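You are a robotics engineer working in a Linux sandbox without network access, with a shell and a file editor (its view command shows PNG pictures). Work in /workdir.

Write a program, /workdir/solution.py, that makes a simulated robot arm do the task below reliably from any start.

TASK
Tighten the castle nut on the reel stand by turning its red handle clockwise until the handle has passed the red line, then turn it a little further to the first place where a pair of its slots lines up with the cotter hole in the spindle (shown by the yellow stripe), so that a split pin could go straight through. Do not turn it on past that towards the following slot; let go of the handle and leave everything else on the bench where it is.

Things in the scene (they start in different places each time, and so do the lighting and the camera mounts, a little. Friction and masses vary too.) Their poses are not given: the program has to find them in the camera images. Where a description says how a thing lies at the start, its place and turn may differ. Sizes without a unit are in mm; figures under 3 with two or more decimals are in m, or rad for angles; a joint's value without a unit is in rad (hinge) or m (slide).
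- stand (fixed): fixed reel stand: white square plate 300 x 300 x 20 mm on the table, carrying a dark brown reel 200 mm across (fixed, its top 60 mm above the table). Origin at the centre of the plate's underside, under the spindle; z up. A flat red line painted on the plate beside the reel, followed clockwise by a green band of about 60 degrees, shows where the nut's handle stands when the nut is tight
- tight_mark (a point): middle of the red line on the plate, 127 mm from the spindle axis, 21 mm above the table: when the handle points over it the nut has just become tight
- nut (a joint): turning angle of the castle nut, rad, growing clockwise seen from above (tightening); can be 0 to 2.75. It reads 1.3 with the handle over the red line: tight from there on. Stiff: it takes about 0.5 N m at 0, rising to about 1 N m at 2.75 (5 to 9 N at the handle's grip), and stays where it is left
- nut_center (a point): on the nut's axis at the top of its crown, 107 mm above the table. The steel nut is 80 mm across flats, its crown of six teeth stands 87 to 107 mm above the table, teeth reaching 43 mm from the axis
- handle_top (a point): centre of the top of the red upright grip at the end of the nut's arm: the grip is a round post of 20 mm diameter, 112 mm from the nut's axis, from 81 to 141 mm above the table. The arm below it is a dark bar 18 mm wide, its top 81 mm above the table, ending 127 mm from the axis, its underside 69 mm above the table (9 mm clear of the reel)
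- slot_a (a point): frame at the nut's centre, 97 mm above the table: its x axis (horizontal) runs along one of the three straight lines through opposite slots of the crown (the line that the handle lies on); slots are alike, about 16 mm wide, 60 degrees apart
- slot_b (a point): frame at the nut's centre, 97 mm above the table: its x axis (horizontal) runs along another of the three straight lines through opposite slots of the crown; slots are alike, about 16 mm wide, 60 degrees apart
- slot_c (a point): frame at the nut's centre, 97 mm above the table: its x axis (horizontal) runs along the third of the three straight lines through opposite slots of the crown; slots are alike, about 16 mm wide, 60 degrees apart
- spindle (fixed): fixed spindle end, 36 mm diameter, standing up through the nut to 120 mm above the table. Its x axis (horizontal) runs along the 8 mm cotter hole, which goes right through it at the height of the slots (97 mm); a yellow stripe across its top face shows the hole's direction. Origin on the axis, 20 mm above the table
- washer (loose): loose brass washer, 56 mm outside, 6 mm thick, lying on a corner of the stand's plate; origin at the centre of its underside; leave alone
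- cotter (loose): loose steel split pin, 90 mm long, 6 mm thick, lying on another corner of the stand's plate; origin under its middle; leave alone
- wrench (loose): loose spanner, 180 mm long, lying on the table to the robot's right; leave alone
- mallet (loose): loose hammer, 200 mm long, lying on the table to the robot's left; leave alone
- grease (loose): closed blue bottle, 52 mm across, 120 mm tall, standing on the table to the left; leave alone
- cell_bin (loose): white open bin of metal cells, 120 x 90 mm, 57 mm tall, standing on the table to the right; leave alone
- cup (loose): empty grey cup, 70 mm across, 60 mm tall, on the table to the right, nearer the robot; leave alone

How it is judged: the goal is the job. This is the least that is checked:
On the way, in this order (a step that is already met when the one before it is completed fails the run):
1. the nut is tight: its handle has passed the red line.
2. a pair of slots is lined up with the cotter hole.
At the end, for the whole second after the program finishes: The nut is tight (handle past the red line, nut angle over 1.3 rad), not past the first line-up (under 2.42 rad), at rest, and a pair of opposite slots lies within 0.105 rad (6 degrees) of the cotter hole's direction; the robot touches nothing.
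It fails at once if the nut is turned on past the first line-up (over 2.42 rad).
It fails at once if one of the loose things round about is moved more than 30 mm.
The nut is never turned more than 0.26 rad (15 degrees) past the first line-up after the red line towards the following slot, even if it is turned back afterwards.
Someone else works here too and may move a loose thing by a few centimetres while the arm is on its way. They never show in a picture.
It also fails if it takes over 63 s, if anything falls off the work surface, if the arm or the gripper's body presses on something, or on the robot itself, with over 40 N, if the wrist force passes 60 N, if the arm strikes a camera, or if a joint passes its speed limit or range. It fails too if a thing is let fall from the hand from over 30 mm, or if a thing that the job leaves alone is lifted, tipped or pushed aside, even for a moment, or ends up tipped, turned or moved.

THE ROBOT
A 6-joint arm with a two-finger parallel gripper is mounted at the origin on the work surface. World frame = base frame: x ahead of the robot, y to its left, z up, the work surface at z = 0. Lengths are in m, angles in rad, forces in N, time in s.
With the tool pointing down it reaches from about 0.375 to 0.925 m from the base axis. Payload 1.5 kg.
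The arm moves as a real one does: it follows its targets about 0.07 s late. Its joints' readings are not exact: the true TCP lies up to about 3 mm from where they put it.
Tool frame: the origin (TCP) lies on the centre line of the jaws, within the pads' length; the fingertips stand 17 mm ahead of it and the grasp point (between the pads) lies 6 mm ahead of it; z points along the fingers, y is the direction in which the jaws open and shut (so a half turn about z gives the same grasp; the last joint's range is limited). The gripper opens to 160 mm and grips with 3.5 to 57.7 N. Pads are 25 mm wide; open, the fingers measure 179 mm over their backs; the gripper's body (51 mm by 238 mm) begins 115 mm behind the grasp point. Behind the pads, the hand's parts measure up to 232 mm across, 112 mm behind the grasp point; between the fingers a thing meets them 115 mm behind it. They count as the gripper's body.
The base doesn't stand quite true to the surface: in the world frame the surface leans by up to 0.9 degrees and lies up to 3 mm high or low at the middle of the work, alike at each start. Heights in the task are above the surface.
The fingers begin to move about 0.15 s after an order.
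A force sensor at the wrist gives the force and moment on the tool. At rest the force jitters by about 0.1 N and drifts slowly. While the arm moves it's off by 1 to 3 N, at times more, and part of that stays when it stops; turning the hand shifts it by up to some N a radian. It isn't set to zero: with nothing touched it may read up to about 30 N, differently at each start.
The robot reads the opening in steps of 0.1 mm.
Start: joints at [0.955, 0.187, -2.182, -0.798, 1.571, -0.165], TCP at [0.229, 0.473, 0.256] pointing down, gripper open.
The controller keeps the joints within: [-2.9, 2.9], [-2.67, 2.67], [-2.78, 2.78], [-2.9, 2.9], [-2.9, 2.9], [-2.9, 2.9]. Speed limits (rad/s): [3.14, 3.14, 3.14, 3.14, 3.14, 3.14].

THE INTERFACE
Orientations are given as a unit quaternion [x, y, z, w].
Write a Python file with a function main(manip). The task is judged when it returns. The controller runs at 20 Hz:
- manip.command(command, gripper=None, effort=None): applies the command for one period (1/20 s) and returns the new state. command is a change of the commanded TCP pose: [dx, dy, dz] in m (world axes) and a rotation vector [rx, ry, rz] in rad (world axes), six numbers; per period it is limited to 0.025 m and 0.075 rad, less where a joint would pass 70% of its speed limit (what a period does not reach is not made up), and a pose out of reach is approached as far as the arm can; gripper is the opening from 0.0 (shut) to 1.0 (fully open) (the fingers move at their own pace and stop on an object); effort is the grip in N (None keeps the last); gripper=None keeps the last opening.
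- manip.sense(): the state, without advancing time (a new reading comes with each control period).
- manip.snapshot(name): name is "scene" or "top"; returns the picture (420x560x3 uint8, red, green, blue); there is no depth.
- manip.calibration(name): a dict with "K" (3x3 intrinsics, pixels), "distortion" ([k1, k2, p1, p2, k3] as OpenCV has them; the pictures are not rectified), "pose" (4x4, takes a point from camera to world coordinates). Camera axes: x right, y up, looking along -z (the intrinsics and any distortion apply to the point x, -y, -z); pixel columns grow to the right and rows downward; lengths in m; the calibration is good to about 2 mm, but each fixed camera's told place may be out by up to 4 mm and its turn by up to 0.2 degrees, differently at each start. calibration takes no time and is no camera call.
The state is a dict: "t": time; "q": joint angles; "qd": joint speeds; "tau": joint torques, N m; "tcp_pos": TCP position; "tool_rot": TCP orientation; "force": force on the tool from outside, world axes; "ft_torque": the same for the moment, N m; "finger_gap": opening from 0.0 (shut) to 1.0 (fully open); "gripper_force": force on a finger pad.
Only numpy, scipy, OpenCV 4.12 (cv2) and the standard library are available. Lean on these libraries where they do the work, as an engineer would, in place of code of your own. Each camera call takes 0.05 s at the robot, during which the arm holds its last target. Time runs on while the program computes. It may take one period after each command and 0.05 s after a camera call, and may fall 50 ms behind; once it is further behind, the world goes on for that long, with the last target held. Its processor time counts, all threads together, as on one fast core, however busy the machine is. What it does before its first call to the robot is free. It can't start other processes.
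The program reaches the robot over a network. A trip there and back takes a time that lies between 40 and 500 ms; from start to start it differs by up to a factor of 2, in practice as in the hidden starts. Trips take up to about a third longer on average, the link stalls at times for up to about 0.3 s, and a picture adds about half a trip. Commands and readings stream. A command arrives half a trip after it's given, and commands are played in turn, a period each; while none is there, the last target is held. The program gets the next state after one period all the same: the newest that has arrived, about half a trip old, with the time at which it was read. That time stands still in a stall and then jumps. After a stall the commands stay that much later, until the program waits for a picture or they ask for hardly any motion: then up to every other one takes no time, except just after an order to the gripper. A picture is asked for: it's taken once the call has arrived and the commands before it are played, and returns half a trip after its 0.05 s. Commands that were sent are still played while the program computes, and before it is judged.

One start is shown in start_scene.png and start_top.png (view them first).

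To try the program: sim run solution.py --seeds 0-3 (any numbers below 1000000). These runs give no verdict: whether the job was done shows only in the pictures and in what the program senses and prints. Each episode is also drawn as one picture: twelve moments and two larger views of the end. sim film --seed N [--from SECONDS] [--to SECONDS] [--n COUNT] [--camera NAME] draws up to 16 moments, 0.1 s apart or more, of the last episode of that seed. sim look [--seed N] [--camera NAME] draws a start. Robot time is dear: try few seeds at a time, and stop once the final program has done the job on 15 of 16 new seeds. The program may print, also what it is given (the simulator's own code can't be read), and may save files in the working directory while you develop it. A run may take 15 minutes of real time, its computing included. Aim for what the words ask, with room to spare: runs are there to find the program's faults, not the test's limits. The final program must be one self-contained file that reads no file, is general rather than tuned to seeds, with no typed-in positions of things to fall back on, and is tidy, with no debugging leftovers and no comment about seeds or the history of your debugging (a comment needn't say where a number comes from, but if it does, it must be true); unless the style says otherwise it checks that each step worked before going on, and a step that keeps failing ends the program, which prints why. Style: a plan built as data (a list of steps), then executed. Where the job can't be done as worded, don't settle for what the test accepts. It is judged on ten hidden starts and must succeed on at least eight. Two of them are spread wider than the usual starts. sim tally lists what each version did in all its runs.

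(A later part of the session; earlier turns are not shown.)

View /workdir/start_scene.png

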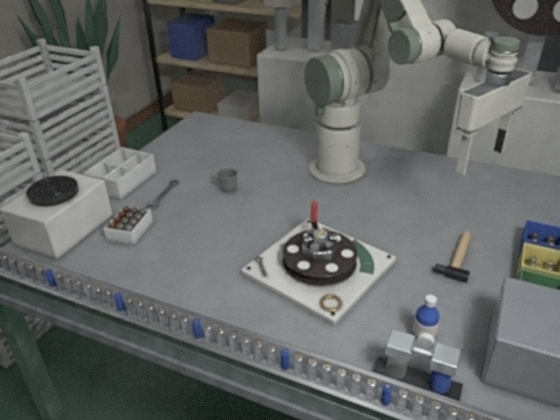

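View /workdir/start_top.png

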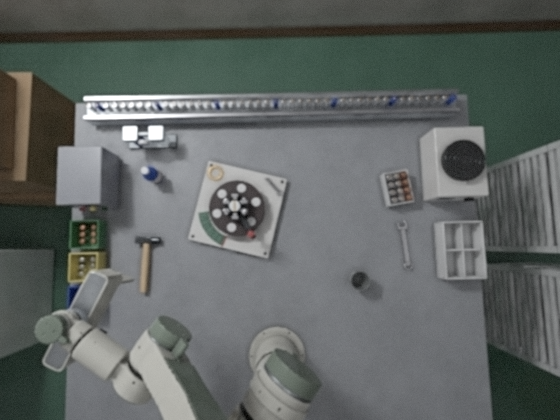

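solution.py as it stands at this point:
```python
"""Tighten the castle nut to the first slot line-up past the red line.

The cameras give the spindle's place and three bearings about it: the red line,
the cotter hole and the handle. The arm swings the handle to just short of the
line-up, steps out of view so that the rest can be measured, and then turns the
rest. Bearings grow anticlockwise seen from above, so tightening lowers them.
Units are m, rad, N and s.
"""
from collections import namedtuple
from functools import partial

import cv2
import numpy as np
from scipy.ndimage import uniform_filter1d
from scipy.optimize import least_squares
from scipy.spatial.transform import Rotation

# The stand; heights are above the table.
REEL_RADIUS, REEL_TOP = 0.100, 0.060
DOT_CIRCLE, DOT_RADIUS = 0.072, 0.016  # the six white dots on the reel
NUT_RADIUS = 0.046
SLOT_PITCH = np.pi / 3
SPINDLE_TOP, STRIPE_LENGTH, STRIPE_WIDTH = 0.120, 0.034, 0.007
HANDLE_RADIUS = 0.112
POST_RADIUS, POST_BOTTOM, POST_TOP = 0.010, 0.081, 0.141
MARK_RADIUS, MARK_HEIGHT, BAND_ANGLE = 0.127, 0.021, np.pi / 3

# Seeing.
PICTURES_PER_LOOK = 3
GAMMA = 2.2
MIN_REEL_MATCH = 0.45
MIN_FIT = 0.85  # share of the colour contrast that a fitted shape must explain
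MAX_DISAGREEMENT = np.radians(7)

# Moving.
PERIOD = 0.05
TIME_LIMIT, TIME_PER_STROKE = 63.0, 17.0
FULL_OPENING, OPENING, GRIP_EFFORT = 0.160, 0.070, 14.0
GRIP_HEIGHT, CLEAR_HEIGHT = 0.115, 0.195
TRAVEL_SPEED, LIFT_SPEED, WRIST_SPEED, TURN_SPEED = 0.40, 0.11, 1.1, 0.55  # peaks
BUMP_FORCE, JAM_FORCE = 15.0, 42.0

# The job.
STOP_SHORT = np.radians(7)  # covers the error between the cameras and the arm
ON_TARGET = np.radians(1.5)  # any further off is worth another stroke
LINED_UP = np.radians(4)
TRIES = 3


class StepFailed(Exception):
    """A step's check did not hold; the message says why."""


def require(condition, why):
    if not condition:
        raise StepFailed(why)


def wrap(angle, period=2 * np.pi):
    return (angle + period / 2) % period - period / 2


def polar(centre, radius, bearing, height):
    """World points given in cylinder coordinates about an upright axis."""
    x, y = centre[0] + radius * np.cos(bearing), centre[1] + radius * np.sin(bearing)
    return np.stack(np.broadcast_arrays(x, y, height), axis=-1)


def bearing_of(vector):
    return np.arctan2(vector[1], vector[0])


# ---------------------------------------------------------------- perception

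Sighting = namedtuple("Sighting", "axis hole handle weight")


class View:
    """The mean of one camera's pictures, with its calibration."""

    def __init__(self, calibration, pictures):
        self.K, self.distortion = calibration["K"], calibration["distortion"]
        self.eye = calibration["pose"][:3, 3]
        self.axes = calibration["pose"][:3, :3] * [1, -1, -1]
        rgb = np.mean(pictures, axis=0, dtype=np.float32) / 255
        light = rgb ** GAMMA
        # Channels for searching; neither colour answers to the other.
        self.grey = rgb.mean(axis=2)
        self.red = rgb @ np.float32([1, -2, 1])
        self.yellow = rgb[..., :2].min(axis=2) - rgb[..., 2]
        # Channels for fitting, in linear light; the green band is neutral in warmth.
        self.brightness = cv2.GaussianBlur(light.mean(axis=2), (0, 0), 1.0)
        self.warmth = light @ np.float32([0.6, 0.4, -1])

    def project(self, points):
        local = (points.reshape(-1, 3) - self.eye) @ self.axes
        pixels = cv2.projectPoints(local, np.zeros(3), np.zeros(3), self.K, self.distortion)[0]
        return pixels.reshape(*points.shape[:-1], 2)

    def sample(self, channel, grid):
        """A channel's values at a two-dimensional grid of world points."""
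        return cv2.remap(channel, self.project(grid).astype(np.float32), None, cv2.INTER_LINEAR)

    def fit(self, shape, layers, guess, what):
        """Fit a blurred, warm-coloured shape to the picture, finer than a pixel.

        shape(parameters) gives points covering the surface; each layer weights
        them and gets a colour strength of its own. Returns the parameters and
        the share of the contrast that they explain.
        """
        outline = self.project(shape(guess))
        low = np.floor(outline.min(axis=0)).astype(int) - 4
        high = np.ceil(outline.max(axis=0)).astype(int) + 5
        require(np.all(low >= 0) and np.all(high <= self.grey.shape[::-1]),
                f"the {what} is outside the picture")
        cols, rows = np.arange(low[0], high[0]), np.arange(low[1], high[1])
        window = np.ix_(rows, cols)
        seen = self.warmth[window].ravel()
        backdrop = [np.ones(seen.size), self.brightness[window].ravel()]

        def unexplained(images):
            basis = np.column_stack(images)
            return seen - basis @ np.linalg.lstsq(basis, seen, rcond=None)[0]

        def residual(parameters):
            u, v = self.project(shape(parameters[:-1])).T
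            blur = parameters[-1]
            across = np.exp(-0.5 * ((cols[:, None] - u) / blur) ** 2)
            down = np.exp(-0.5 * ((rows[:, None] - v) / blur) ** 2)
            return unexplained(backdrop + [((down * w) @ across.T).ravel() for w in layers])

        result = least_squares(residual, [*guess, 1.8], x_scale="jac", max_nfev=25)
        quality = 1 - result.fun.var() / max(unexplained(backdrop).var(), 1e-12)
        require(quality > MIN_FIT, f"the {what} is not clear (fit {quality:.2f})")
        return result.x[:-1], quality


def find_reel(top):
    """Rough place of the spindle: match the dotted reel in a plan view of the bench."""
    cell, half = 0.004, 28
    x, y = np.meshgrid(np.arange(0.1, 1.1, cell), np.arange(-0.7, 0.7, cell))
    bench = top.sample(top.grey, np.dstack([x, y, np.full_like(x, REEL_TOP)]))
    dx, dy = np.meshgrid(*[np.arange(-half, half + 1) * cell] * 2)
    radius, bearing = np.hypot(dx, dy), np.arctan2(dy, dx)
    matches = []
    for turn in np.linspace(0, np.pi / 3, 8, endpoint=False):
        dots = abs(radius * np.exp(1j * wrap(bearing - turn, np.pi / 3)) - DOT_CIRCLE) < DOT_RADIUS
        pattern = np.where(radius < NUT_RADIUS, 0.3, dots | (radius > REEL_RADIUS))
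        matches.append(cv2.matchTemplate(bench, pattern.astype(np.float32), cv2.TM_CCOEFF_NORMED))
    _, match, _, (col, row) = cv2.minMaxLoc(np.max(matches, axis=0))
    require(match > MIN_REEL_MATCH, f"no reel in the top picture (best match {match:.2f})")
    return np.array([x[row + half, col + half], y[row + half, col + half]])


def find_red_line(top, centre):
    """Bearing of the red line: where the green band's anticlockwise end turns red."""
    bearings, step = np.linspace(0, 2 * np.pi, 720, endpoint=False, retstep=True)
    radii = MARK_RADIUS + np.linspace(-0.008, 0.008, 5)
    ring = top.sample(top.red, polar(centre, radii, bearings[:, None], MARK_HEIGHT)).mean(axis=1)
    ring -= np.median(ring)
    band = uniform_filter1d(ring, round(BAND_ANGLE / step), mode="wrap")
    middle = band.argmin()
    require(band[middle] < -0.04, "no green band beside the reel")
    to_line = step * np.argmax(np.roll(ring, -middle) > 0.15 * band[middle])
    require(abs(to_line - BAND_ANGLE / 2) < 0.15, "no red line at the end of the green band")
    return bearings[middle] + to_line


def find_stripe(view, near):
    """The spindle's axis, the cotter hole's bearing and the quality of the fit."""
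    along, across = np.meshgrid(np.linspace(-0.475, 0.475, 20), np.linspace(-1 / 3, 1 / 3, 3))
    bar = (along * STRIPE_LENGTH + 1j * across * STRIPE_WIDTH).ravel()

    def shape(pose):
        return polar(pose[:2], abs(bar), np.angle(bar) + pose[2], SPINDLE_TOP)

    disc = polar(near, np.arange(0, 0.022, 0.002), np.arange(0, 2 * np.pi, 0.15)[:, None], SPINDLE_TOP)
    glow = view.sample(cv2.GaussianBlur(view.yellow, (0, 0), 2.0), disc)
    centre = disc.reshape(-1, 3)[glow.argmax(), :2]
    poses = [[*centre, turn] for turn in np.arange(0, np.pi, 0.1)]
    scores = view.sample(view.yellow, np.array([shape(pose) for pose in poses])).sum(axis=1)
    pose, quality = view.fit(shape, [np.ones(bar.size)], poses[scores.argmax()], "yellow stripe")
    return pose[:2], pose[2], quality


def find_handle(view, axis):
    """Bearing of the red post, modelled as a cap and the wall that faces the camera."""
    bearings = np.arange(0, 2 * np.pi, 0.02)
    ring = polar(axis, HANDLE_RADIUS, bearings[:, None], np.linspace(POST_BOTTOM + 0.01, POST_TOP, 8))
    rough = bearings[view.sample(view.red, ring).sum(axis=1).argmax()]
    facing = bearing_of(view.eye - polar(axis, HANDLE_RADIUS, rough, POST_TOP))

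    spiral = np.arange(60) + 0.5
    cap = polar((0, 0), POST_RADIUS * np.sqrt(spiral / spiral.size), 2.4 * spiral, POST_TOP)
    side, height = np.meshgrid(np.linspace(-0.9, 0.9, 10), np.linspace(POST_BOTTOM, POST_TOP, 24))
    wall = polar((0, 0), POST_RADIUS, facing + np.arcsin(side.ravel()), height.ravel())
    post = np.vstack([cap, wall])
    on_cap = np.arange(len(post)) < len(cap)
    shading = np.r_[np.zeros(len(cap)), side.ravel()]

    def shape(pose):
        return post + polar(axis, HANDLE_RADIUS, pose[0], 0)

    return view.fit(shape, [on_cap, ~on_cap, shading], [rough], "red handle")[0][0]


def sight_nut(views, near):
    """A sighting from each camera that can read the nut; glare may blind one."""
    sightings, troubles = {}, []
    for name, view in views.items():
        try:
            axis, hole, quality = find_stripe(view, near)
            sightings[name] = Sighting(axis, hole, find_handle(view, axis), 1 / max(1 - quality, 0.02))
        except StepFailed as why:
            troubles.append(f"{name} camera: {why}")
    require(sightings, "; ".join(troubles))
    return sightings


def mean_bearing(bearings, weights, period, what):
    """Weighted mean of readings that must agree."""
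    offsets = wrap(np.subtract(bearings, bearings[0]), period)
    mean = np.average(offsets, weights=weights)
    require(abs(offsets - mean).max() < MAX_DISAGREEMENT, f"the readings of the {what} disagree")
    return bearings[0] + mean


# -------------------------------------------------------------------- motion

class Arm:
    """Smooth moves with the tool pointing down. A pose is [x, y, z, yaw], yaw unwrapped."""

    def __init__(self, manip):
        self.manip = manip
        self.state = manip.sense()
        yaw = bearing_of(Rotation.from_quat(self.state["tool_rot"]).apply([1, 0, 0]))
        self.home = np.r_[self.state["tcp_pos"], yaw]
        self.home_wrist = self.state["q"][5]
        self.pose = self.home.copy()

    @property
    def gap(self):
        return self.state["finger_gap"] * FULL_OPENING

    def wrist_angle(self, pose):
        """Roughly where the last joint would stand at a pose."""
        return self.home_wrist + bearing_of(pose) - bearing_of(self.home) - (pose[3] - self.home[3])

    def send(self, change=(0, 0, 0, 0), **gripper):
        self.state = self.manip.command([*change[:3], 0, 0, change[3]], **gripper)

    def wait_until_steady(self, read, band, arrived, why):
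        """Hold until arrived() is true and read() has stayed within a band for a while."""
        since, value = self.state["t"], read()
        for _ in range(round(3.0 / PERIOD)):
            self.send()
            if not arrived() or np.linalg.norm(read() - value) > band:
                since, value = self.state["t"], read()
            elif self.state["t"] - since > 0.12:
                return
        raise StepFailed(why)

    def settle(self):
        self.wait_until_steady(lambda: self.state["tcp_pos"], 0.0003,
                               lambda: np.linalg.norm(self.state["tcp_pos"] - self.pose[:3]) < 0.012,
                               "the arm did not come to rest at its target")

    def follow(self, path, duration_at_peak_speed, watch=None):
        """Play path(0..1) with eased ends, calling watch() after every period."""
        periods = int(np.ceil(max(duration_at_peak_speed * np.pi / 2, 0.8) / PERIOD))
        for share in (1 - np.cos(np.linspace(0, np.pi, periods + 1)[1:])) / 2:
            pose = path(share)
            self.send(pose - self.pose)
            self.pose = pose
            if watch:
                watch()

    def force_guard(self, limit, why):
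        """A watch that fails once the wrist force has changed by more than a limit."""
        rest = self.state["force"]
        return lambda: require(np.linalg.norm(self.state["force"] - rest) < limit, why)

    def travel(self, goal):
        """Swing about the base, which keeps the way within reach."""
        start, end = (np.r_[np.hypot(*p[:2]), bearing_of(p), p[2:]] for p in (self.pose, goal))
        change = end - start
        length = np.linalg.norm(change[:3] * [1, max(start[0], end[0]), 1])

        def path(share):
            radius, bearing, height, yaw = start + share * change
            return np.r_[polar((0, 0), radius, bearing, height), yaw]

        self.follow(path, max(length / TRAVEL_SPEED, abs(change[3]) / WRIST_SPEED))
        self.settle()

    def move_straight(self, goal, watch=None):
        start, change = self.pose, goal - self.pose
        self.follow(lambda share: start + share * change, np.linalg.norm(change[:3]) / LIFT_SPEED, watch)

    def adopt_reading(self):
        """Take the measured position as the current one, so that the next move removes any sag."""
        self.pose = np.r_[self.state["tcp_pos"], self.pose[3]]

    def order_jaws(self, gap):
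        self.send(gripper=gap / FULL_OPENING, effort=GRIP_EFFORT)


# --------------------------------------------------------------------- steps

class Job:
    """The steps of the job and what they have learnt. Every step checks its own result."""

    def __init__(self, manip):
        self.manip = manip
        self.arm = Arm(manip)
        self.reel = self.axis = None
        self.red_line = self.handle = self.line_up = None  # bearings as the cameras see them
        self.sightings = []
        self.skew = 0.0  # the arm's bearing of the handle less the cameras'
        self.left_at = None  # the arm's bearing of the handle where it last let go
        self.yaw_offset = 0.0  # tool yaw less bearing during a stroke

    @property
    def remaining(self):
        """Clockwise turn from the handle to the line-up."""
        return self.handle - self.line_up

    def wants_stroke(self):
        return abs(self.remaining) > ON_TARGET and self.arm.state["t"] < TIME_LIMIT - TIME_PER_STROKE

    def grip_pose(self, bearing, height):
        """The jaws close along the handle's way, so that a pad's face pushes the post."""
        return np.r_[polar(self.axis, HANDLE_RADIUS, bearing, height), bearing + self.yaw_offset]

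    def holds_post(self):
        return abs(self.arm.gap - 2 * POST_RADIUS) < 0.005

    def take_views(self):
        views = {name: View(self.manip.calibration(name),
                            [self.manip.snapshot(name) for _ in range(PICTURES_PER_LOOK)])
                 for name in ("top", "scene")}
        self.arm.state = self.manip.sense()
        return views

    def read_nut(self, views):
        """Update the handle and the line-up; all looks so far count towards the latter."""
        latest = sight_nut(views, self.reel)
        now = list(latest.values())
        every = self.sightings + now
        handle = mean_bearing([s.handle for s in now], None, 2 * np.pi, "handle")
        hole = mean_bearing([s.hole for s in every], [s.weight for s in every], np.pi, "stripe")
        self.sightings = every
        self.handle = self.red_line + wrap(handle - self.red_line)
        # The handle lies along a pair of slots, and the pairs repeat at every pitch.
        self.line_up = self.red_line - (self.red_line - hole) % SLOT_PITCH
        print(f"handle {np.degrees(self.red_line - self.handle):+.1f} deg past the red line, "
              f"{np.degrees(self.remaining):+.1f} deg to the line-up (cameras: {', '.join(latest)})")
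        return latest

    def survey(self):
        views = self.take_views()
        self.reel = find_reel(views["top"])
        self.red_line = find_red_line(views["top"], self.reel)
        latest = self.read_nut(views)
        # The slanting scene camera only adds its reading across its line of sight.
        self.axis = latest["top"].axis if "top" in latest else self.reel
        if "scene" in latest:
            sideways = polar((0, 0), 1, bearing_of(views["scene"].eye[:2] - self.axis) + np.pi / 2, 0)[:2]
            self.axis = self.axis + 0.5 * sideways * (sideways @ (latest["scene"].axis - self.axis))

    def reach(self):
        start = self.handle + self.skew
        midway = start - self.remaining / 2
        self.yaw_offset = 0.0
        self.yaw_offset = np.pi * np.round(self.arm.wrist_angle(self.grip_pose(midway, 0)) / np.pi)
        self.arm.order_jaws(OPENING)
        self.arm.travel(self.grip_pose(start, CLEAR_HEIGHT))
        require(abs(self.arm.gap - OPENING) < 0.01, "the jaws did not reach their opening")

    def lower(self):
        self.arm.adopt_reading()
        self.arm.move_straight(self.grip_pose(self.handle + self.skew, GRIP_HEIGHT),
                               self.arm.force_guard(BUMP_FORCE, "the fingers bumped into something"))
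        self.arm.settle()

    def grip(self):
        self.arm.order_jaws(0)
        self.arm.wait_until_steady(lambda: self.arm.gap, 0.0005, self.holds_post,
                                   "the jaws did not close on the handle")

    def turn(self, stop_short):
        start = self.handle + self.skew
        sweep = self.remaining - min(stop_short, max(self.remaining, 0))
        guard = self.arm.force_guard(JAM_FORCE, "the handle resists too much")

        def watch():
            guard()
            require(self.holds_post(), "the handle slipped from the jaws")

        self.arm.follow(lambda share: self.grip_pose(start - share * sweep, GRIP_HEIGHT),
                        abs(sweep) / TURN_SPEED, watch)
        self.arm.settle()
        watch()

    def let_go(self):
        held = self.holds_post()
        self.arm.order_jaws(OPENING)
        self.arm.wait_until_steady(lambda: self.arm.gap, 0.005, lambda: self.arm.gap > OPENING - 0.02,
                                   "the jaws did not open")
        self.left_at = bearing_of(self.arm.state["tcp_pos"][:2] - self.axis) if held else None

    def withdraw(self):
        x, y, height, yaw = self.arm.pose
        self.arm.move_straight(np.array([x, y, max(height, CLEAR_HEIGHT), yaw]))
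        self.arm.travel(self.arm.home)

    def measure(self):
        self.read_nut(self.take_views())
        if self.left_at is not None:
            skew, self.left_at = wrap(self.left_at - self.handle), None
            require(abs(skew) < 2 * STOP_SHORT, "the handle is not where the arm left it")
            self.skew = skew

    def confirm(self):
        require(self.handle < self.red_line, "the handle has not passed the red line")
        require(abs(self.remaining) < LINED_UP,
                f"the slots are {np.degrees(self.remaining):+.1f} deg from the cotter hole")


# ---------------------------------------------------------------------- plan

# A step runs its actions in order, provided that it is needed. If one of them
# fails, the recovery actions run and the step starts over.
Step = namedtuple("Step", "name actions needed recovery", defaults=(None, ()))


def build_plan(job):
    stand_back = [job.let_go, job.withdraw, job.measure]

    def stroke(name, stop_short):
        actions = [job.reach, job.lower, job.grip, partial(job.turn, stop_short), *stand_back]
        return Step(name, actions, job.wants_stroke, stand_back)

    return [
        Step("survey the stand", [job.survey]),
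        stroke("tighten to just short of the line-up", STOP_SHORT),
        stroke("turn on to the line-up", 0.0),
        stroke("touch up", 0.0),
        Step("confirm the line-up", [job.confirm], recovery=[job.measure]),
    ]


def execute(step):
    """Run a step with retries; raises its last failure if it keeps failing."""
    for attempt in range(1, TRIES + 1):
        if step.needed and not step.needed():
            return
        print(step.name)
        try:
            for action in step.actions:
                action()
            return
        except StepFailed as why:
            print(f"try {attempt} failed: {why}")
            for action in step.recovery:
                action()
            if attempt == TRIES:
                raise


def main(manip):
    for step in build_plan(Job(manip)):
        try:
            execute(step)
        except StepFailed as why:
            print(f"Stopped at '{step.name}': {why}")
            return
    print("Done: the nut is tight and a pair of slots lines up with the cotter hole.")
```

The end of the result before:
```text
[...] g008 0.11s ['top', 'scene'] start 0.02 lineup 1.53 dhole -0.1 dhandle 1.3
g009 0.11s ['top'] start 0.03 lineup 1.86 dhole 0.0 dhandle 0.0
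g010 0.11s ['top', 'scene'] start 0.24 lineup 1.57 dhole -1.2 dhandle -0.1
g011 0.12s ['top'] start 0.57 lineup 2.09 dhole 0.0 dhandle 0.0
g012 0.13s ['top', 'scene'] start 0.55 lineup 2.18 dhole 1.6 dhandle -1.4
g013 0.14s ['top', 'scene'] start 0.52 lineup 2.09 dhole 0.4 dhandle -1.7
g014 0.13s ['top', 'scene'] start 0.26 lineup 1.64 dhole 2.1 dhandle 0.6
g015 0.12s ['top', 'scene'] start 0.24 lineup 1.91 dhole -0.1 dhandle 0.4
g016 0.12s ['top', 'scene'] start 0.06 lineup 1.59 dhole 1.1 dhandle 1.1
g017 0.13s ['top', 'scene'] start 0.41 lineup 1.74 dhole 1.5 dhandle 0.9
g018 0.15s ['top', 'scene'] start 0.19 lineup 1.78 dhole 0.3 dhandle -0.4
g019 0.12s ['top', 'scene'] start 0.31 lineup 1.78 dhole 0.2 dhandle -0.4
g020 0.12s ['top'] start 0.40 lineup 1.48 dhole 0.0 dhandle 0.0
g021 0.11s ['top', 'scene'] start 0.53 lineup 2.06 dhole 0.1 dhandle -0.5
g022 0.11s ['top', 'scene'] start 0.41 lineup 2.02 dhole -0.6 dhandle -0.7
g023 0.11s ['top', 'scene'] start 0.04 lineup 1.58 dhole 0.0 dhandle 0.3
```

```bash
cd /workdir; sim run dev.py --seeds 0-1; ls pics
cat > plog.py <<'E'
import pickle,sys,numpy as np
np.set_printoptions(precision=1,suppress=True,linewidth=200)
from scipy.spatial.transform import Rotation as R
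d=pickle.load(open(sys.argv[1],'rb')); L=d['log']; f0=None
for i,(c,k,s) in enumerate(L):
    if k.get('gripper')==0: f0=s['force']
    if s['tcp_pos'][2]<.13 and (i%4==0 or k):
        r=R.from_quat(s['tool_rot']); print('%.2f'%s['t'],s['tcp_pos']*1e3,'gap %.1f gf %.1f'%(s['finger_gap']*160,s['gripper_force']),'F tool',r.inv().apply(s['force']-(f0 if f0 is not None else s['force'])),'q6 %.2f'%s['q'][5],k)
E
python3 plog.py $(ls data/r*|tail -1)
```

```text
seed 0: ran (34.33 s, 0.12 s of it while the program computed)
  peaks (forces smoothed over 0.04 s; joint_speed as a share of its limit): {'wrist_N': 23.0, 'joint_speed': 0.24}
  printed:
    survey the stand
    handle -57.0 deg past the red line, +77.1 deg to the line-up (cameras: top, scene)
    tighten to just short of the line-up
    handle +12.6 deg past the red line, +7.9 deg to the line-up (cameras: top, scene)
    turn on to the line-up
    handle +21.1 deg past the red line, -0.5 deg to the line-up (cameras: top, scene)
    confirm the line-up
    Done: the nut is tight and a pair of slots lines up with the cotter hole.
    data/r025_79786883.pkl
seed 1: ran (31.04 s, 0.17 s of it while the program computed)
  peaks (forces smoothed over 0.04 s; joint_speed as a share of its limit): {'wrist_N': 29.43, 'joint_speed': 0.25}
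  printed:
    survey the stand
    handle -55.9 deg past the red line, +89.4 deg to the line-up (cameras: top, scene)
    tighten to just short of the line-up
    handle +25.1 deg past the red line, +8.4 deg to the line-up (cameras: top, scene)
    turn on to the line-up
    handle +33.6 deg past the red line, -0.0 deg to the line-up (cameras: top, scene)
    confirm the line-up
    Done: the nut is tight and a pair of slots lines up with the cotter hole.
    data/r024_86348468.pkl
seed 0 drawn, picture: /workdir/pics/film_26_0.png
seed 1 drawn, picture: /workdir/pics/film_26_1.png
2 run
film_26_0.png
film_26_1.png
look_1.png
6.22 [ 511.5 -133.4  124.8] gap 70.0 gf 0.0 F tool [0. 0. 0.] q6 -0.65 {}
6.43 [ 511.3 -134.   115.2] gap 70.0 gf 0.0 F tool [0. 0. 0.] q6 -0.65 {}
6.63 [ 511.7 -134.3  114.9] gap 70.0 gf 0.0 F tool [0. 0. 0.] q6 -0.65 {}
6.78 [ 511.6 -134.3  115.1] gap 70.0 gf 0.0 F tool [0. 0. 0.] q6 -0.65 {'gripper': 0.0, 'effort': 14.0}
6.83 [ 511.6 -134.3  115.1] gap 70.0 gf 0.0 F tool [-0.1 -0.3 -0.1] q6 -0.65 {}
7.03 [ 511.5 -134.3  115.1] gap 70.0 gf 0.0 F tool [0. 0. 0.] q6 -0.65 {}
7.23 [ 511.5 -134.3  115.1] gap 41.4 gf 0.0 F tool [ 0.  -0.2  0. ] q6 -0.65 {}
7.43 [ 511.4 -135.5  115.3] gap 19.7 gf 14.0 F tool [2.9 4.4 4.9] q6 -0.65 {}
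7.62 [ 511.4 -135.5  115.3] gap 19.7 gf 14.0 F tool [1.8 3.3 2.9] q6 -0.65 {}
7.83 [ 511.4 -135.5  115.3] gap 19.7 gf 14.0 F tool [2.9 4.4 3.5] q6 -0.65 {}
8.03 [ 511.1 -134.   115.3] gap 19.7 gf 14.0 F tool [3.9 4.2 3.2] q6 -0.63 {}
8.23 [ 510.4 -130.1  115.3] gap 19.7 gf 14.0 F tool [4.7 4.2 3.4] q6 -0.59 {}
8.43 [ 509.6 -124.3  115.3] gap 19.7 gf 14.0 F tool [5.2 4.9 4.6] q6 -0.52 {}
8.63 [ 509.1 -116.6  115.3] gap 19.7 gf 14.0 F tool [7.  5.7 6.3] q6 -0.44 {}
8.83 [ 509.1 -107.4  115.3] gap 19.7 gf 14.0 F tool [8.2 5.2 7.4] q6 -0.34 {}
9.03 [510.  -97.5 115.3] gap 19.7 gf 14.0 F tool [9.7 5.8 7.6] q6 -0.23 {}
9.22 [511.9 -86.7 115.4] gap 19.7 gf 14.0 F tool [13.5  6.5 12.4] q6 -0.10 {}
9.43 [514.9 -75.8 115.4] gap 19.7 gf 14.0 F tool [16.3  6.9 15.8] q6 0.03 {}
9.63 [518.8 -65.9 115.4] gap 19.7 gf 14.0 F tool [16.3  6.6 14.8] q6 0.15 {}
9.82 [522.5 -58.4 115.3] gap 19.7 gf 14.0 F tool [12.5  7.7  8.8] q6 0.25 {}
10.03 [528.8 -48.2 115.3] gap 19.7 gf 14.0 F tool [10.5  7.5  6.3] q6 0.38 {}
10.23 [535.3 -39.7 115.2] gap 19.7 gf 14.0 F tool [9.  8.7 2.8] q6 0.50 {}
10.43 [541.8 -32.7 115.1] gap 19.7 gf 14.0 F tool [9.1 8.7 0.6] q6 0.60 {}
10.63 [547.7 -27.2 115. ] gap 19.7 gf 14.0 F tool [ 9.3  9.2 -1.2] q6 0.68 {}
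10.82 [552.3 -23.4 115. ] gap 19.7 gf 14.0 F tool [ 8.7  9.8 -2. ] q6 0.74 {}
11.03 [555.8 -20.8 115. ] gap 19.7 gf 14.0 F tool [ 8.4  9.5 -3. ] q6 0.79 {}
11.23 [557.6 -19.6 114.9] gap 19.7 gf 14.0 F tool [ 8.   9.4 -3. ] q6 0.81 {}
11.43 [557.8 -19.4 114.9] gap 19.7 gf 14.0 F tool [ 8.3  9.5 -2.9] q6 0.81 {'gripper': 0.43750000000000006, 'effort': 14.0}
11.63 [557.8 -19.4 114.9] gap 19.7 gf 14.0 F tool [ 8.2  9.7 -3.1] q6 0.81 {}
11.83 [558.2 -15.3 114.6] gap 37.0 gf 0.0 F tool [4.4 4.4 0.4] q6 0.82 {}
12.03 [559.3 -15.  114.8] gap 68.3 gf 0.0 F tool [5.3 4.2 0.3] q6 0.82 {}
12.22 [559.6 -14.8 114.8] gap 70.0 gf 0.0 F tool [4.7 4.1 0.1] q6 0.82 {}
12.43 [559.6 -14.7 114.9] gap 70.0 gf 0.0 F tool [4.9 3.8 0.5] q6 0.82 {}
12.63 [559.3 -14.8 123.8] gap 70.0 gf 0.0 F tool [4.6 4.3 0.2] q6 0.82 {}
23.00 [559.6 -15.  129.1] gap 70.0 gf 0.0 F tool [4.6 4.6 0.3] q6 0.81 {}
23.20 [559.5 -15.2 116.7] gap 70.0 gf 0.0 F tool [4.4 4.4 0.3] q6 0.81 {}
23.40 [560.  -15.3 115. ] gap 70.0 gf 0.0 F tool [ 4.8  3.9 -0.5] q6 0.81 {}
23.59 [559.9 -15.3 115.1] gap 70.0 gf 0.0 F tool [0. 0. 0.] q6 0.81 {'gripper': 0.0, 'effort': 14.0}
23.79 [559.8 -15.3 115.1] gap 70.0 gf 0.0 F tool [-0.2  0.2  0.2] q6 0.81 {}
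24.00 [559.8 -15.3 115.1] gap 51.2 gf 0.0 F tool [-0.2  0.3  0.2] q6 0.81 {}
24.19 [558.4 -16.5 114.5] gap 19.7 gf 14.3 F tool [-4.2  7.1 -6.3] q6 0.81 {}
24.40 [558.4 -16.5 114.5] gap 19.7 gf 14.0 F tool [-2.1  4.9 -3.7] q6 0.81 {}
24.60 [558.4 -16.5 114.5] gap 19.7 gf 14.0 F tool [-2.1  4.9 -4. ] q6 0.82 {}
24.79 [559.4 -15.9 114.5] gap 19.7 gf 14.0 F tool [-2.8  6.1 -3.5] q6 0.84 {}
25.00 [564.4 -12.9 114.5] gap 19.7 gf 14.0 F tool [-2.9  6.4 -3.4] q6 0.90 {}
25.19 [569.  -10.4 114.4] gap 19.7 gf 14.0 F tool [-2.6  6.5 -3.7] q6 0.95 {}
25.40 [570.9  -9.4 114.4] gap 19.7 gf 14.0 F tool [-2.6  6.5 -3.9] q6 0.97 {}
25.55 [570.9  -9.4 114.4] gap 19.7 gf 14.0 F tool [-2.4  6.5 -3.7] q6 0.97 {'gripper': 0.43750000000000006, 'effort': 14.0}
25.60 [570.9  -9.4 114.4] gap 19.7 gf 14.0 F tool [-2.5  6.5 -3.7] q6 0.97 {}
25.79 [570.9  -9.4 114.4] gap 19.7 gf 14.0 F tool [-2.6  6.4 -3.7] q6 0.97 {}
25.99 [572.8  -8.9 115.2] gap 46.7 gf 0.0 F tool [0.3 1.2 0.2] q6 0.97 {}
26.19 [573.   -8.1 115. ] gap 69.5 gf 0.0 F tool [0.1 1.2 0.3] q6 0.97 {}
26.39 [573.1  -7.9 114.9] gap 70.0 gf 0.0 F tool [0.2 1.  0.1] q6 0.97 {}
26.59 [572.5  -7.8 115.5] gap 70.0 gf 0.0 F tool [0.3 1.5 0.9] q6 0.97 {}
26.79 [572.9  -7.8 128.1] gap 70.0 gf 0.0 F tool [-0.1  1.5  0.8] q6 0.97 {}
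```

View /workdir/pics/film_26_0.png

```bash
cd /workdir; python3 plog.py data/r024*; cat > t10.py <<'E'
import solution as S
from solution import *
import pickle,glob,time
S.MIN_FIT=0
of=View.fit
def fit(s,*a):
    r=of(s,*a); print(a[-1][:3],'%.2f'%r[1],end=' '); return r
View.fit=fit
for f in sorted(glob.glob('data/g*.pkl')):
    d=pickle.load(open(f,'rb')); V={n:View(d[n+'_cal'],d[n][:3]) for n in('top','scene')}
    c=find_reel(V['top']);sight_nut(V,c);print(f)
E
python3 t10.py
```

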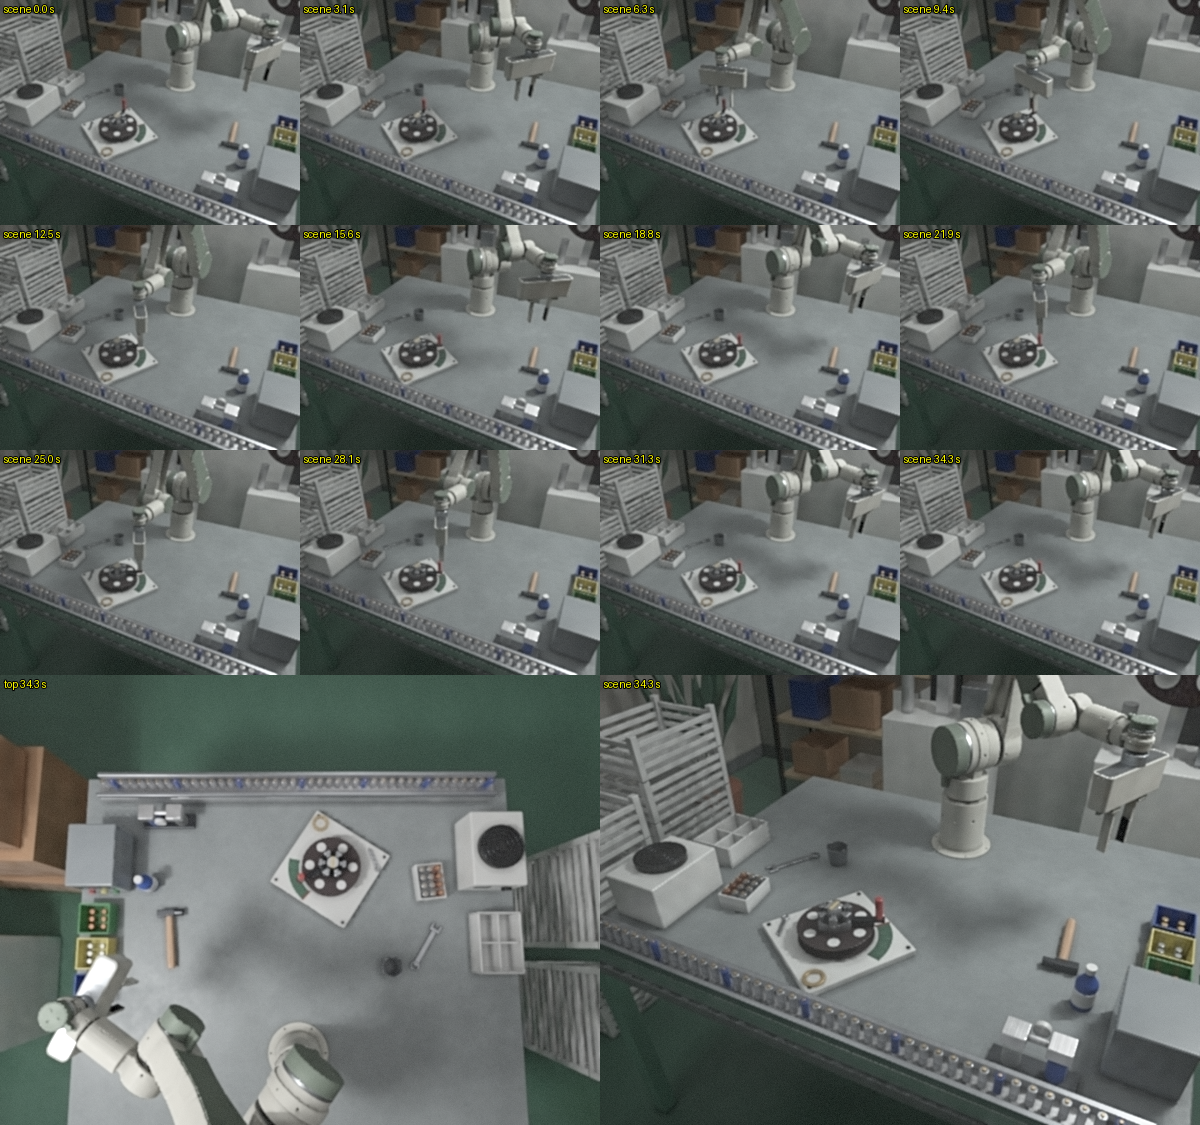

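```text
6.11 [581.3 -18.7 118.6] gap 70.0 gf 0.0 F tool [0. 0. 0.] q6 -1.52 {}
6.32 [581.5 -19.  115.1] gap 70.0 gf 0.0 F tool [0. 0. 0.] q6 -1.52 {}
6.51 [581.7 -19.  115.2] gap 70.0 gf 0.0 F tool [0. 0. 0.] q6 -1.52 {}
6.67 [581.6 -19.  115.2] gap 70.0 gf 0.0 F tool [0. 0. 0.] q6 -1.52 {'gripper': 0.0, 'effort': 14.0}
6.72 [581.6 -19.  115.2] gap 70.0 gf 0.0 F tool [-0.1 -0.   0.3] q6 -1.52 {}
6.91 [581.6 -19.  115.2] gap 70.0 gf 0.0 F tool [ 0.1 -0.1  0.2] q6 -1.52 {}
7.11 [581.5 -19.1 115.2] gap 39.8 gf 0.0 F tool [ 0.2 -0.   0.1] q6 -1.52 {}
7.32 [581.9 -19.5 115.4] gap 19.7 gf 14.0 F tool [-0.1  4.4  2.9] q6 -1.52 {}
7.51 [581.9 -19.5 115.4] gap 19.7 gf 14.0 F tool [-0.1  4.   2.9] q6 -1.52 {}
7.72 [581.5 -19.4 115.4] gap 19.7 gf 14.0 F tool [0.3 5.7 3.2] q6 -1.52 {}
7.91 [579.5 -18.8 115.4] gap 19.7 gf 14.0 F tool [0.7 5.8 3.2] q6 -1.50 {}
8.11 [575.9 -17.7 115.5] gap 19.7 gf 14.0 F tool [1.9 5.7 3.5] q6 -1.47 {}
8.31 [570.8 -15.9 115.5] gap 19.7 gf 14.0 F tool [3.2 5.2 3.8] q6 -1.42 {}
8.52 [564.  -13.  115.6] gap 19.7 gf 14.0 F tool [3.7 5.3 4.7] q6 -1.35 {}
8.72 [556.4  -9.1 115.7] gap 19.7 gf 14.0 F tool [4.6 5.8 6.2] q6 -1.27 {}
8.92 [548.2  -3.9 115.8] gap 19.7 gf 14.0 F tool [5.6 5.4 7.6] q6 -1.17 {}
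9.12 [539.7   2.6 115.9] gap 19.7 gf 14.0 F tool [7.1 6.2 8.9] q6 -1.07 {}
9.32 [531.3  10.3 116. ] gap 19.7 gf 14.0 F tool [ 9.3  6.4 11.8] q6 -0.95 {}
9.52 [523.6  19.3 116.1] gap 19.7 gf 14.0 F tool [11.4  6.4 14.4] q6 -0.83 {}
9.71 [517.   28.7 116.3] gap 19.7 gf 14.0 F tool [14.2  6.8 17.3] q6 -0.71 {}
9.91 [511.3  38.9 116.4] gap 19.7 gf 14.0 F tool [16.9  6.6 21.7] q6 -0.58 {}
10.11 [506.8  48.2 116.8] gap 19.7 gf 14.0 F tool [16.   6.7 19.5] q6 -0.46 {}
10.31 [503.5  57.5 117.1] gap 19.7 gf 14.0 F tool [16.3  7.2 19.4] q6 -0.34 {}
10.51 [501.3  66.4 117.2] gap 19.7 gf 14.0 F tool [15.9  7.  19.1] q6 -0.23 {}
10.72 [499.9  74.7 117.3] gap 19.7 gf 14.0 F tool [15.1  6.8 18.3] q6 -0.12 {}
10.92 [499.1  81.6 117.5] gap 19.7 gf 14.0 F tool [15.1  6.6 17.9] q6 -0.04 {}
11.12 [498.9  87.1 117.6] gap 19.7 gf 14.0 F tool [14.6  6.9 18.4] q6 0.03 {}
11.31 [498.9  91.3 117.6] gap 19.7 gf 14.0 F tool [13.4  6.4 17.2] q6 0.08 {}
11.51 [499.   94.2 117.6] gap 19.7 gf 14.0 F tool [13.1  6.8 16.5] q6 0.11 {}
11.71 [499.1  95.3 117.6] gap 19.7 gf 14.0 F tool [12.7  6.6 16. ] q6 0.12 {}
11.86 [499.1  95.3 117.6] gap 19.7 gf 14.0 F tool [12.1  6.5 15.3] q6 0.12 {'gripper': 0.43750000000000006, 'effort': 14.0}
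11.92 [499.1  95.3 117.6] gap 19.7 gf 14.0 F tool [11.9  6.5 15.3] q6 0.12 {}
12.11 [499.1  95.3 117.6] gap 19.7 gf 14.0 F tool [12.1  6.7 15.4] q6 0.12 {}
12.32 [496.  100.1 116.2] gap 51.7 gf 0.0 F tool [-4.3  0.7 -0.1] q6 0.13 {}
12.51 [495.3 100.6 115.5] gap 69.6 gf 0.0 F tool [-4.9  1.2 -0.1] q6 0.13 {}
12.71 [495.1 100.8 115. ] gap 70.0 gf 0.0 F tool [-4.7  1.2 -0.1] q6 0.13 {}
12.91 [494.4 100.8 114.9] gap 70.0 gf 0.0 F tool [-4.3  1.1  0.7] q6 0.13 {}
13.11 [494.1 100.8 125. ] gap 70.0 gf 0.0 F tool [-4.9  0.5  0.3] q6 0.13 {}
21.34 [495.  100.8 123.6] gap 70.0 gf 0.0 F tool [-4.7  1.1  0.6] q6 0.12 {}
21.53 [495.  100.7 114.8] gap 70.0 gf 0.0 F tool [-5.   1.1  0.4] q6 0.12 {}
21.73 [495.4 100.9 114.8] gap 70.0 gf 0.0 F tool [-4.8  1.4  0.1] q6 0.12 {}
21.88 [495.4 100.9 115.1] gap 70.0 gf 0.0 F tool [0. 0. 0.] q6 0.12 {'gripper': 0.0, 'effort': 14.0}
21.93 [495.4 101.  115.1] gap 70.0 gf 0.0 F tool [-0.1 -0.   0.1] q6 0.12 {}
22.14 [495.3 100.9 115. ] gap 70.0 gf 0.0 F tool [ 0.  -0.   0.1] q6 0.12 {}
22.33 [495.3 100.9 115. ] gap 39.8 gf 0.0 F tool [-0.   0.1 -0.1] q6 0.12 {}
22.53 [494.8  97.3 114.8] gap 19.7 gf 13.9 F tool [-2.1  7.2 -2.3] q6 0.13 {}
22.74 [494.8  97.3 114.8] gap 19.7 gf 13.9 F tool [-1.9  7.4 -2.2] q6 0.13 {}
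22.93 [494.8  97.5 114.8] gap 19.7 gf 13.9 F tool [ 0.2  7.3 -0.7] q6 0.14 {}
23.14 [495.4 102.5 114.9] gap 19.7 gf 13.9 F tool [2.4 6.8 4.3] q6 0.19 {}
23.34 [496.3 108.7 114.9] gap 19.7 gf 13.9 F tool [0.8 6.9 2.3] q6 0.26 {}
23.54 [497.1 112.6 114.8] gap 19.7 gf 13.9 F tool [0.7 6.5 1.5] q6 0.30 {}
23.73 [497.2 112.9 114.8] gap 19.7 gf 13.9 F tool [0.9 6.5 1.7] q6 0.30 {}
23.84 [497.2 112.9 114.8] gap 19.7 gf 13.9 F tool [0.9 6.6 1.6] q6 0.30 {'gripper': 0.43750000000000006, 'effort': 14.0}
23.93 [497.2 112.9 114.8] gap 19.7 gf 13.9 F tool [0.9 6.6 1.6] q6 0.30 {}
24.14 [497.5 114.9 115.1] gap 24.2 gf 0.7 F tool [0.5 1.6 0.8] q6 0.30 {}
24.34 [497.8 117.3 115.3] gap 61.7 gf 0.0 F tool [-0.5 -0.3 -0.1] q6 0.30 {}
24.54 [497.9 117.2 115.1] gap 69.9 gf 0.0 F tool [-0.4 -0.   0.1] q6 0.30 {}
24.74 [497.9 117.3 114.9] gap 70.0 gf 0.0 F tool [-0.3 -0.3 -0.1] q6 0.30 {}
24.94 [496.8 117.2 118.4] gap 70.0 gf 0.0 F tool [-0.4 -0.3  1. ] q6 0.30 {}
yel 0.98 red 0.98 yel 0.98 red 0.93 data/g000_86348468.pkl
yel 0.97 red 0.98 yel 0.95 red 0.97 data/g001_67221914.pkl
yel 0.98 red 0.99 yel 0.97 red 0.93 data/g002_73732459.pkl
yel 0.97 red 0.98 yel 0.98 red 0.97 data/g003_79786883.pkl
yel 0.97 red 0.99 yel 0.98 red 0.96 data/g004_70738374.pkl
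yel 0.95 red 0.98 yel 0.98 red 0.96 data/g005_76420873.pkl
yel 0.95 red 0.98 yel 0.51 red 0.79 data/g005_77842877.pkl
yel 0.98 red 0.99 yel 0.94 red 0.88 data/g007_73345274.pkl
yel 0.97 red 0.98 yel 0.99 red 0.93 data/g008_76618607.pkl
yel 0.96 red 0.98 yel 0.99 red 0.78 data/g009_69439912.pkl
yel 0.95 red 0.99 yel 0.96 red 0.89 data/g010_71162997.pkl
yel 0.98 red 0.98 yel 0.59 red 0.63 data/g011_83882243.pkl
yel 0.96 red 0.97 yel 0.98 red 0.92 data/g012_69297343.pkl
yel 0.96 red 0.97 yel 0.98 red 0.91 data/g013_73327667.pkl
yel 0.97 red 0.98 yel 0.95 red 0.96 data/g014_67183215.pkl
yel 0.98 red 0.99 yel 0.98 red 0.93 data/g015_76076297.pkl
yel 0.98 red 0.99 yel 0.99 red 0.92 data/g016_73745512.pkl
yel 0.97 red 0.99 yel 0.96 red 0.94 data/g017_73994463.pkl
yel 0.95 red 0.98 yel 0.98 red 0.90 data/g018_66062353.pkl
yel 0.97 red 0.98 yel 0.93 red 0.94 data/g019_79765827.pkl
yel 0.97 red 0.98 yel 0.75 red 0.85 data/g020_69698779.pkl
yel 0.97 red 0.98 yel 0.98 red 0.95 data/g021_70502482.pkl
yel 0.96 red 0.98 yel 0.98 red 0.95 data/g022_73593152.pkl
yel 0.98 red 0.98 yel 0.97 red 0.97 data/g023_79822025.pkl
```

```bash
cd /workdir; python3 - <<'E'
s=open('solution.py').read()
def rep(a,b):
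    global s
    assert s.count(a)==1,a
    s=s.replace(a,b)
rep("""MIN_FIT = 0.85  # share of the colour contrast that a fitted shape must explain
MAX_DISAGREEMENT = np.radians(7)
""","""MIN_STRIPE_FIT, MIN_HANDLE_FIT = 0.85, 0.70  # share of the colour contrast explained
MAX_DISAGREEMENT = np.radians(6)
""")
rep("63.0, 17.0","63.0, 20.0")
rep("FULL_OPENING, OPENING, GRIP_EFFORT = 0.160, 0.070, 14.0\n","FULL_OPENING, OPENING = 0.160, 0.070\nGRIP_EFFORT = 9.0  # light, so that the post can slide across the pads if the arc is off centre\n")
rep("0.40, 0.11, 1.1","0.45, 0.11, 1.1")
rep("ON_TARGET = np","TURN_ACCURACY = np.radians(0.5)\nON_TARGET = np")
rep('''Sighting = namedtuple("Sighting", "axis hole handle weight")''','''Reading = namedtuple("Reading", "bearing quality")
Sighting = namedtuple("Sighting", "axis hole handle")''')
rep("def fit(self, shape, layers, guess, what):","def fit(self, shape, layers, guess, min_quality, what):")
rep("quality > MIN_FIT","quality > min_quality")
rep('''"""The spindle's axis, the cotter hole's bearing and the quality of the fit."""''','''"""The spindle's axis and a reading of the cotter hole's bearing."""''')
rep('''    pose, quality = view.fit(shape, [np.ones(bar.size)], poses[scores.argmax()], "yellow stripe")
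    return pose[:2], pose[2], quality''','''    rough = poses[scores.argmax()]
    pose, quality = view.fit(shape, [np.ones(bar.size)], rough, MIN_STRIPE_FIT, "yellow stripe")
    return pose[:2], Reading(pose[2], quality)''')
rep('"""Bearing of the red post, modelled','"""A reading of the red post\'s bearing, modelled')
rep('''    return view.fit(shape, [on_cap, ~on_cap, shading], [rough], "red handle")[0][0]''','''    pose, quality = view.fit(shape, [on_cap, ~on_cap, shading], [rough], MIN_HANDLE_FIT, "red handle")
    return Reading(pose[0], quality)''')
rep('''            axis, hole, quality = find_stripe(view, near)
            sightings[name] = Sighting(axis, hole, find_handle(view, axis), 1 / max(1 - quality, 0.02))''','''            axis, hole = find_stripe(view, near)
            sightings[name] = Sighting(axis, hole, find_handle(view, axis))''')
a=s.index("def mean_bearing"); b=s.index("# ------",a)
s=s[:a]+'''def mean_bearing(readings, period, what):
    """Mean of the readings that agree with the best one, which must carry most of the weight."""
    bearings, qualities = np.transpose(readings)
    weights = 1 / np.maximum(1 - qualities, 0.02)
    best = bearings[qualities.argmax()]
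    offsets = wrap(bearings - best, period)
    agree = abs(offsets) < MAX_DISAGREEMENT
    require(weights[agree].sum() > 0.6 * weights.sum(), f"the readings of the {what} disagree")
    return best + np.average(offsets[agree], weights=weights[agree])


'''+s[b:]
rep("        self.sightings = []\n","        self.hole_readings = []\n")
rep('''        now = list(latest.values())
        every = self.sightings + now
        handle = mean_bearing([s.handle for s in now], None, 2 * np.pi, "handle")
        hole = mean_bearing([s.hole for s in every], [s.weight for s in every], np.pi, "stripe")
        self.sightings = every
''','''        self.hole_readings += [sighting.hole for sighting in latest.values()]
        hole = mean_bearing(self.hole_readings, np.pi, "stripe")
        handle = mean_bearing([sighting.handle for sighting in latest.values()], 2 * np.pi, "handle")
''')
rep('''    def holds_post(self):''','''    def hand_bearing(self):
        """Where the joints say that the hand is, as a bearing about the spindle."""
        bearing = bearing_of(self.arm.state["tcp_pos"][:2] - self.axis)
        return self.red_line + wrap(bearing - self.red_line)

    def holds_post(self):''')
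a=s.index("    def turn(self"); b=s.index("    def withdraw")
s=s[:a]+'''    def turn(self, stop_short):
        """Swing the handle round, and on by as much as the arm yields under the load."""
        goal = self.line_up + self.skew + np.clip(self.remaining, 0, stop_short)
        guard = self.arm.force_guard(JAM_FORCE, "the handle resists too much")

        def watch():
            guard()
            require(self.holds_post(), "the handle slipped from the jaws")

        for swings_done in count():
            sweep = goal - self.hand_bearing()
            if abs(sweep) < TURN_ACCURACY + stop_short / 2:
                return
            require(swings_done < MAX_SWINGS, "the handle does not follow the arm")
            start = self.arm.pose[3] - self.yaw_offset
            self.arm.follow(lambda share: self.grip_pose(start + share * sweep, GRIP_HEIGHT),
                            abs(sweep) / TURN_SPEED, watch)
            self.arm.settle()
            watch()

    def let_go(self):
        self.left_at = self.hand_bearing() if self.holds_post() else None
        self.arm.order_jaws(OPENING)
        self.arm.wait_until_steady(lambda: self.arm.gap, 0.005, lambda: self.arm.gap > OPENING - 0.02,
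                                   "the jaws did not open")

'''+s[b:]
rep("from functools import partial\n","from functools import partial\nfrom itertools import count\n")
rep("TRIES = 3\n","MAX_SWINGS = 4\n")
rep('''"name actions needed recovery", defaults=(None, ()))''','''"name actions needed recovery tries", defaults=(None, (), 3))''')
rep("[job.confirm], recovery=[job.measure])","[job.confirm], tries=1)")
rep("range(1, TRIES + 1)","range(1, step.tries + 1)")
rep("attempt == TRIES","attempt == step.tries")
rep('''        start = self.handle + self.skew
        midway = start - self.remaining / 2
        self.yaw_offset = 0.0
        self.yaw_offset = np.pi * np.round(self.arm.wrist_angle(self.grip_pose(midway, 0)) / np.pi)
''','''        """Go above the post, with the half turn of the hand that keeps the wrist mid-range."""
        start = self.handle + self.skew
        midway = self.grip_pose(start - self.remaining / 2, GRIP_HEIGHT)
        self.yaw_offset += np.pi * np.round(self.arm.wrist_angle(midway) / np.pi)
''')
open('solution.py','w').write(s)
E
cat solution.py wrap.txt > dev.py; sim run dev.py --seeds 6,9,13,20 || sim run dev.py --seeds 10-13
```

```text
seed 6: ran (35.8 s, 0.11 s of it while the program computed)
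  peaks (forces smoothed over 0.04 s; joint_speed as a share of its limit): {'wrist_N': 20.03, 'joint_speed': 0.27}
  printed:
    survey the stand
    handle -52.1 deg past the red line, +88.6 deg to the line-up (cameras: top, scene)
    tighten to just short of the line-up
    handle +25.7 deg past the red line, +10.8 deg to the line-up (cameras: top, scene)
    turn on to the line-up
    handle +36.7 deg past the red line, -0.3 deg to the line-up (cameras: top, scene)
    confirm the line-up
    Done: the nut is tight and a pair of slots lines up with the cotter hole.
    data/r029_73345274.pkl
seed 9: ran (31.72 s, 0.17 s of it while the program computed)
  peaks (forces smoothed over 0.04 s; joint_speed as a share of its limit): {'wrist_N': 18.01, 'joint_speed': 0.27}
  printed:
    survey the stand
    handle -72.8 deg past the red line, +85.7 deg to the line-up (cameras: top, scene)
    tighten to just short of the line-up
    handle +6.0 deg past the red line, +6.7 deg to the line-up (cameras: top, scene)
    turn on to the line-up
    handle +12.5 deg past the red line, -0.0 deg to the line-up (cameras: top, scene)
    confirm the line-up
    Done: the nut is tight and a pair of slots lines up with the cotter hole.
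    data/r028_76618607.pkl
seed 13: ran (32.21 s, 0.16 s of it while the program computed)
  peaks (forces smoothed over 0.04 s; joint_speed as a share of its limit): {'wrist_N': 15.11, 'joint_speed': 0.55}
  printed:
    survey the stand
    handle -43.1 deg past the red line, +94.7 deg to the line-up (cameras: top, scene)
    tighten to just short of the line-up
    handle +45.5 deg past the red line, +6.2 deg to the line-up (cameras: top, scene)
    turn on to the line-up
    handle +51.8 deg past the red line, -0.2 deg to the line-up (cameras: top, scene)
    confirm the line-up
    Done: the nut is tight and a pair of slots lines up with the cotter hole.
    data/r027_69297343.pkl
seed 20: ran (32.45 s, 0.17 s of it while the program computed)
  peaks (forces smoothed over 0.04 s; joint_speed as a share of its limit): {'wrist_N': 16.1, 'joint_speed': 0.26}
  printed:
    survey the stand
    handle -51.6 deg past the red line, +62.1 deg to the line-up (cameras: top)
    tighten to just short of the line-up
    handle -2.6 deg past the red line, +13.1 deg to the line-up (cameras: top)
    turn on to the line-up
    handle +10.5 deg past the red line, -0.1 deg to the line-up (cameras: top)
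    confirm the line-up
    Done: the nut is tight and a pair of slots lines up with the cotter hole.
    data/r026_69698779.pkl
seed 6 drawn, picture: /workdir/pics/film_30_6.png
seed 9 drawn, picture: /workdir/pics/film_30_9.png
seed 13 drawn, picture: /workdir/pics/film_30_13.png
seed 20 drawn, picture: /workdir/pics/film_30_20.png
4 run
```

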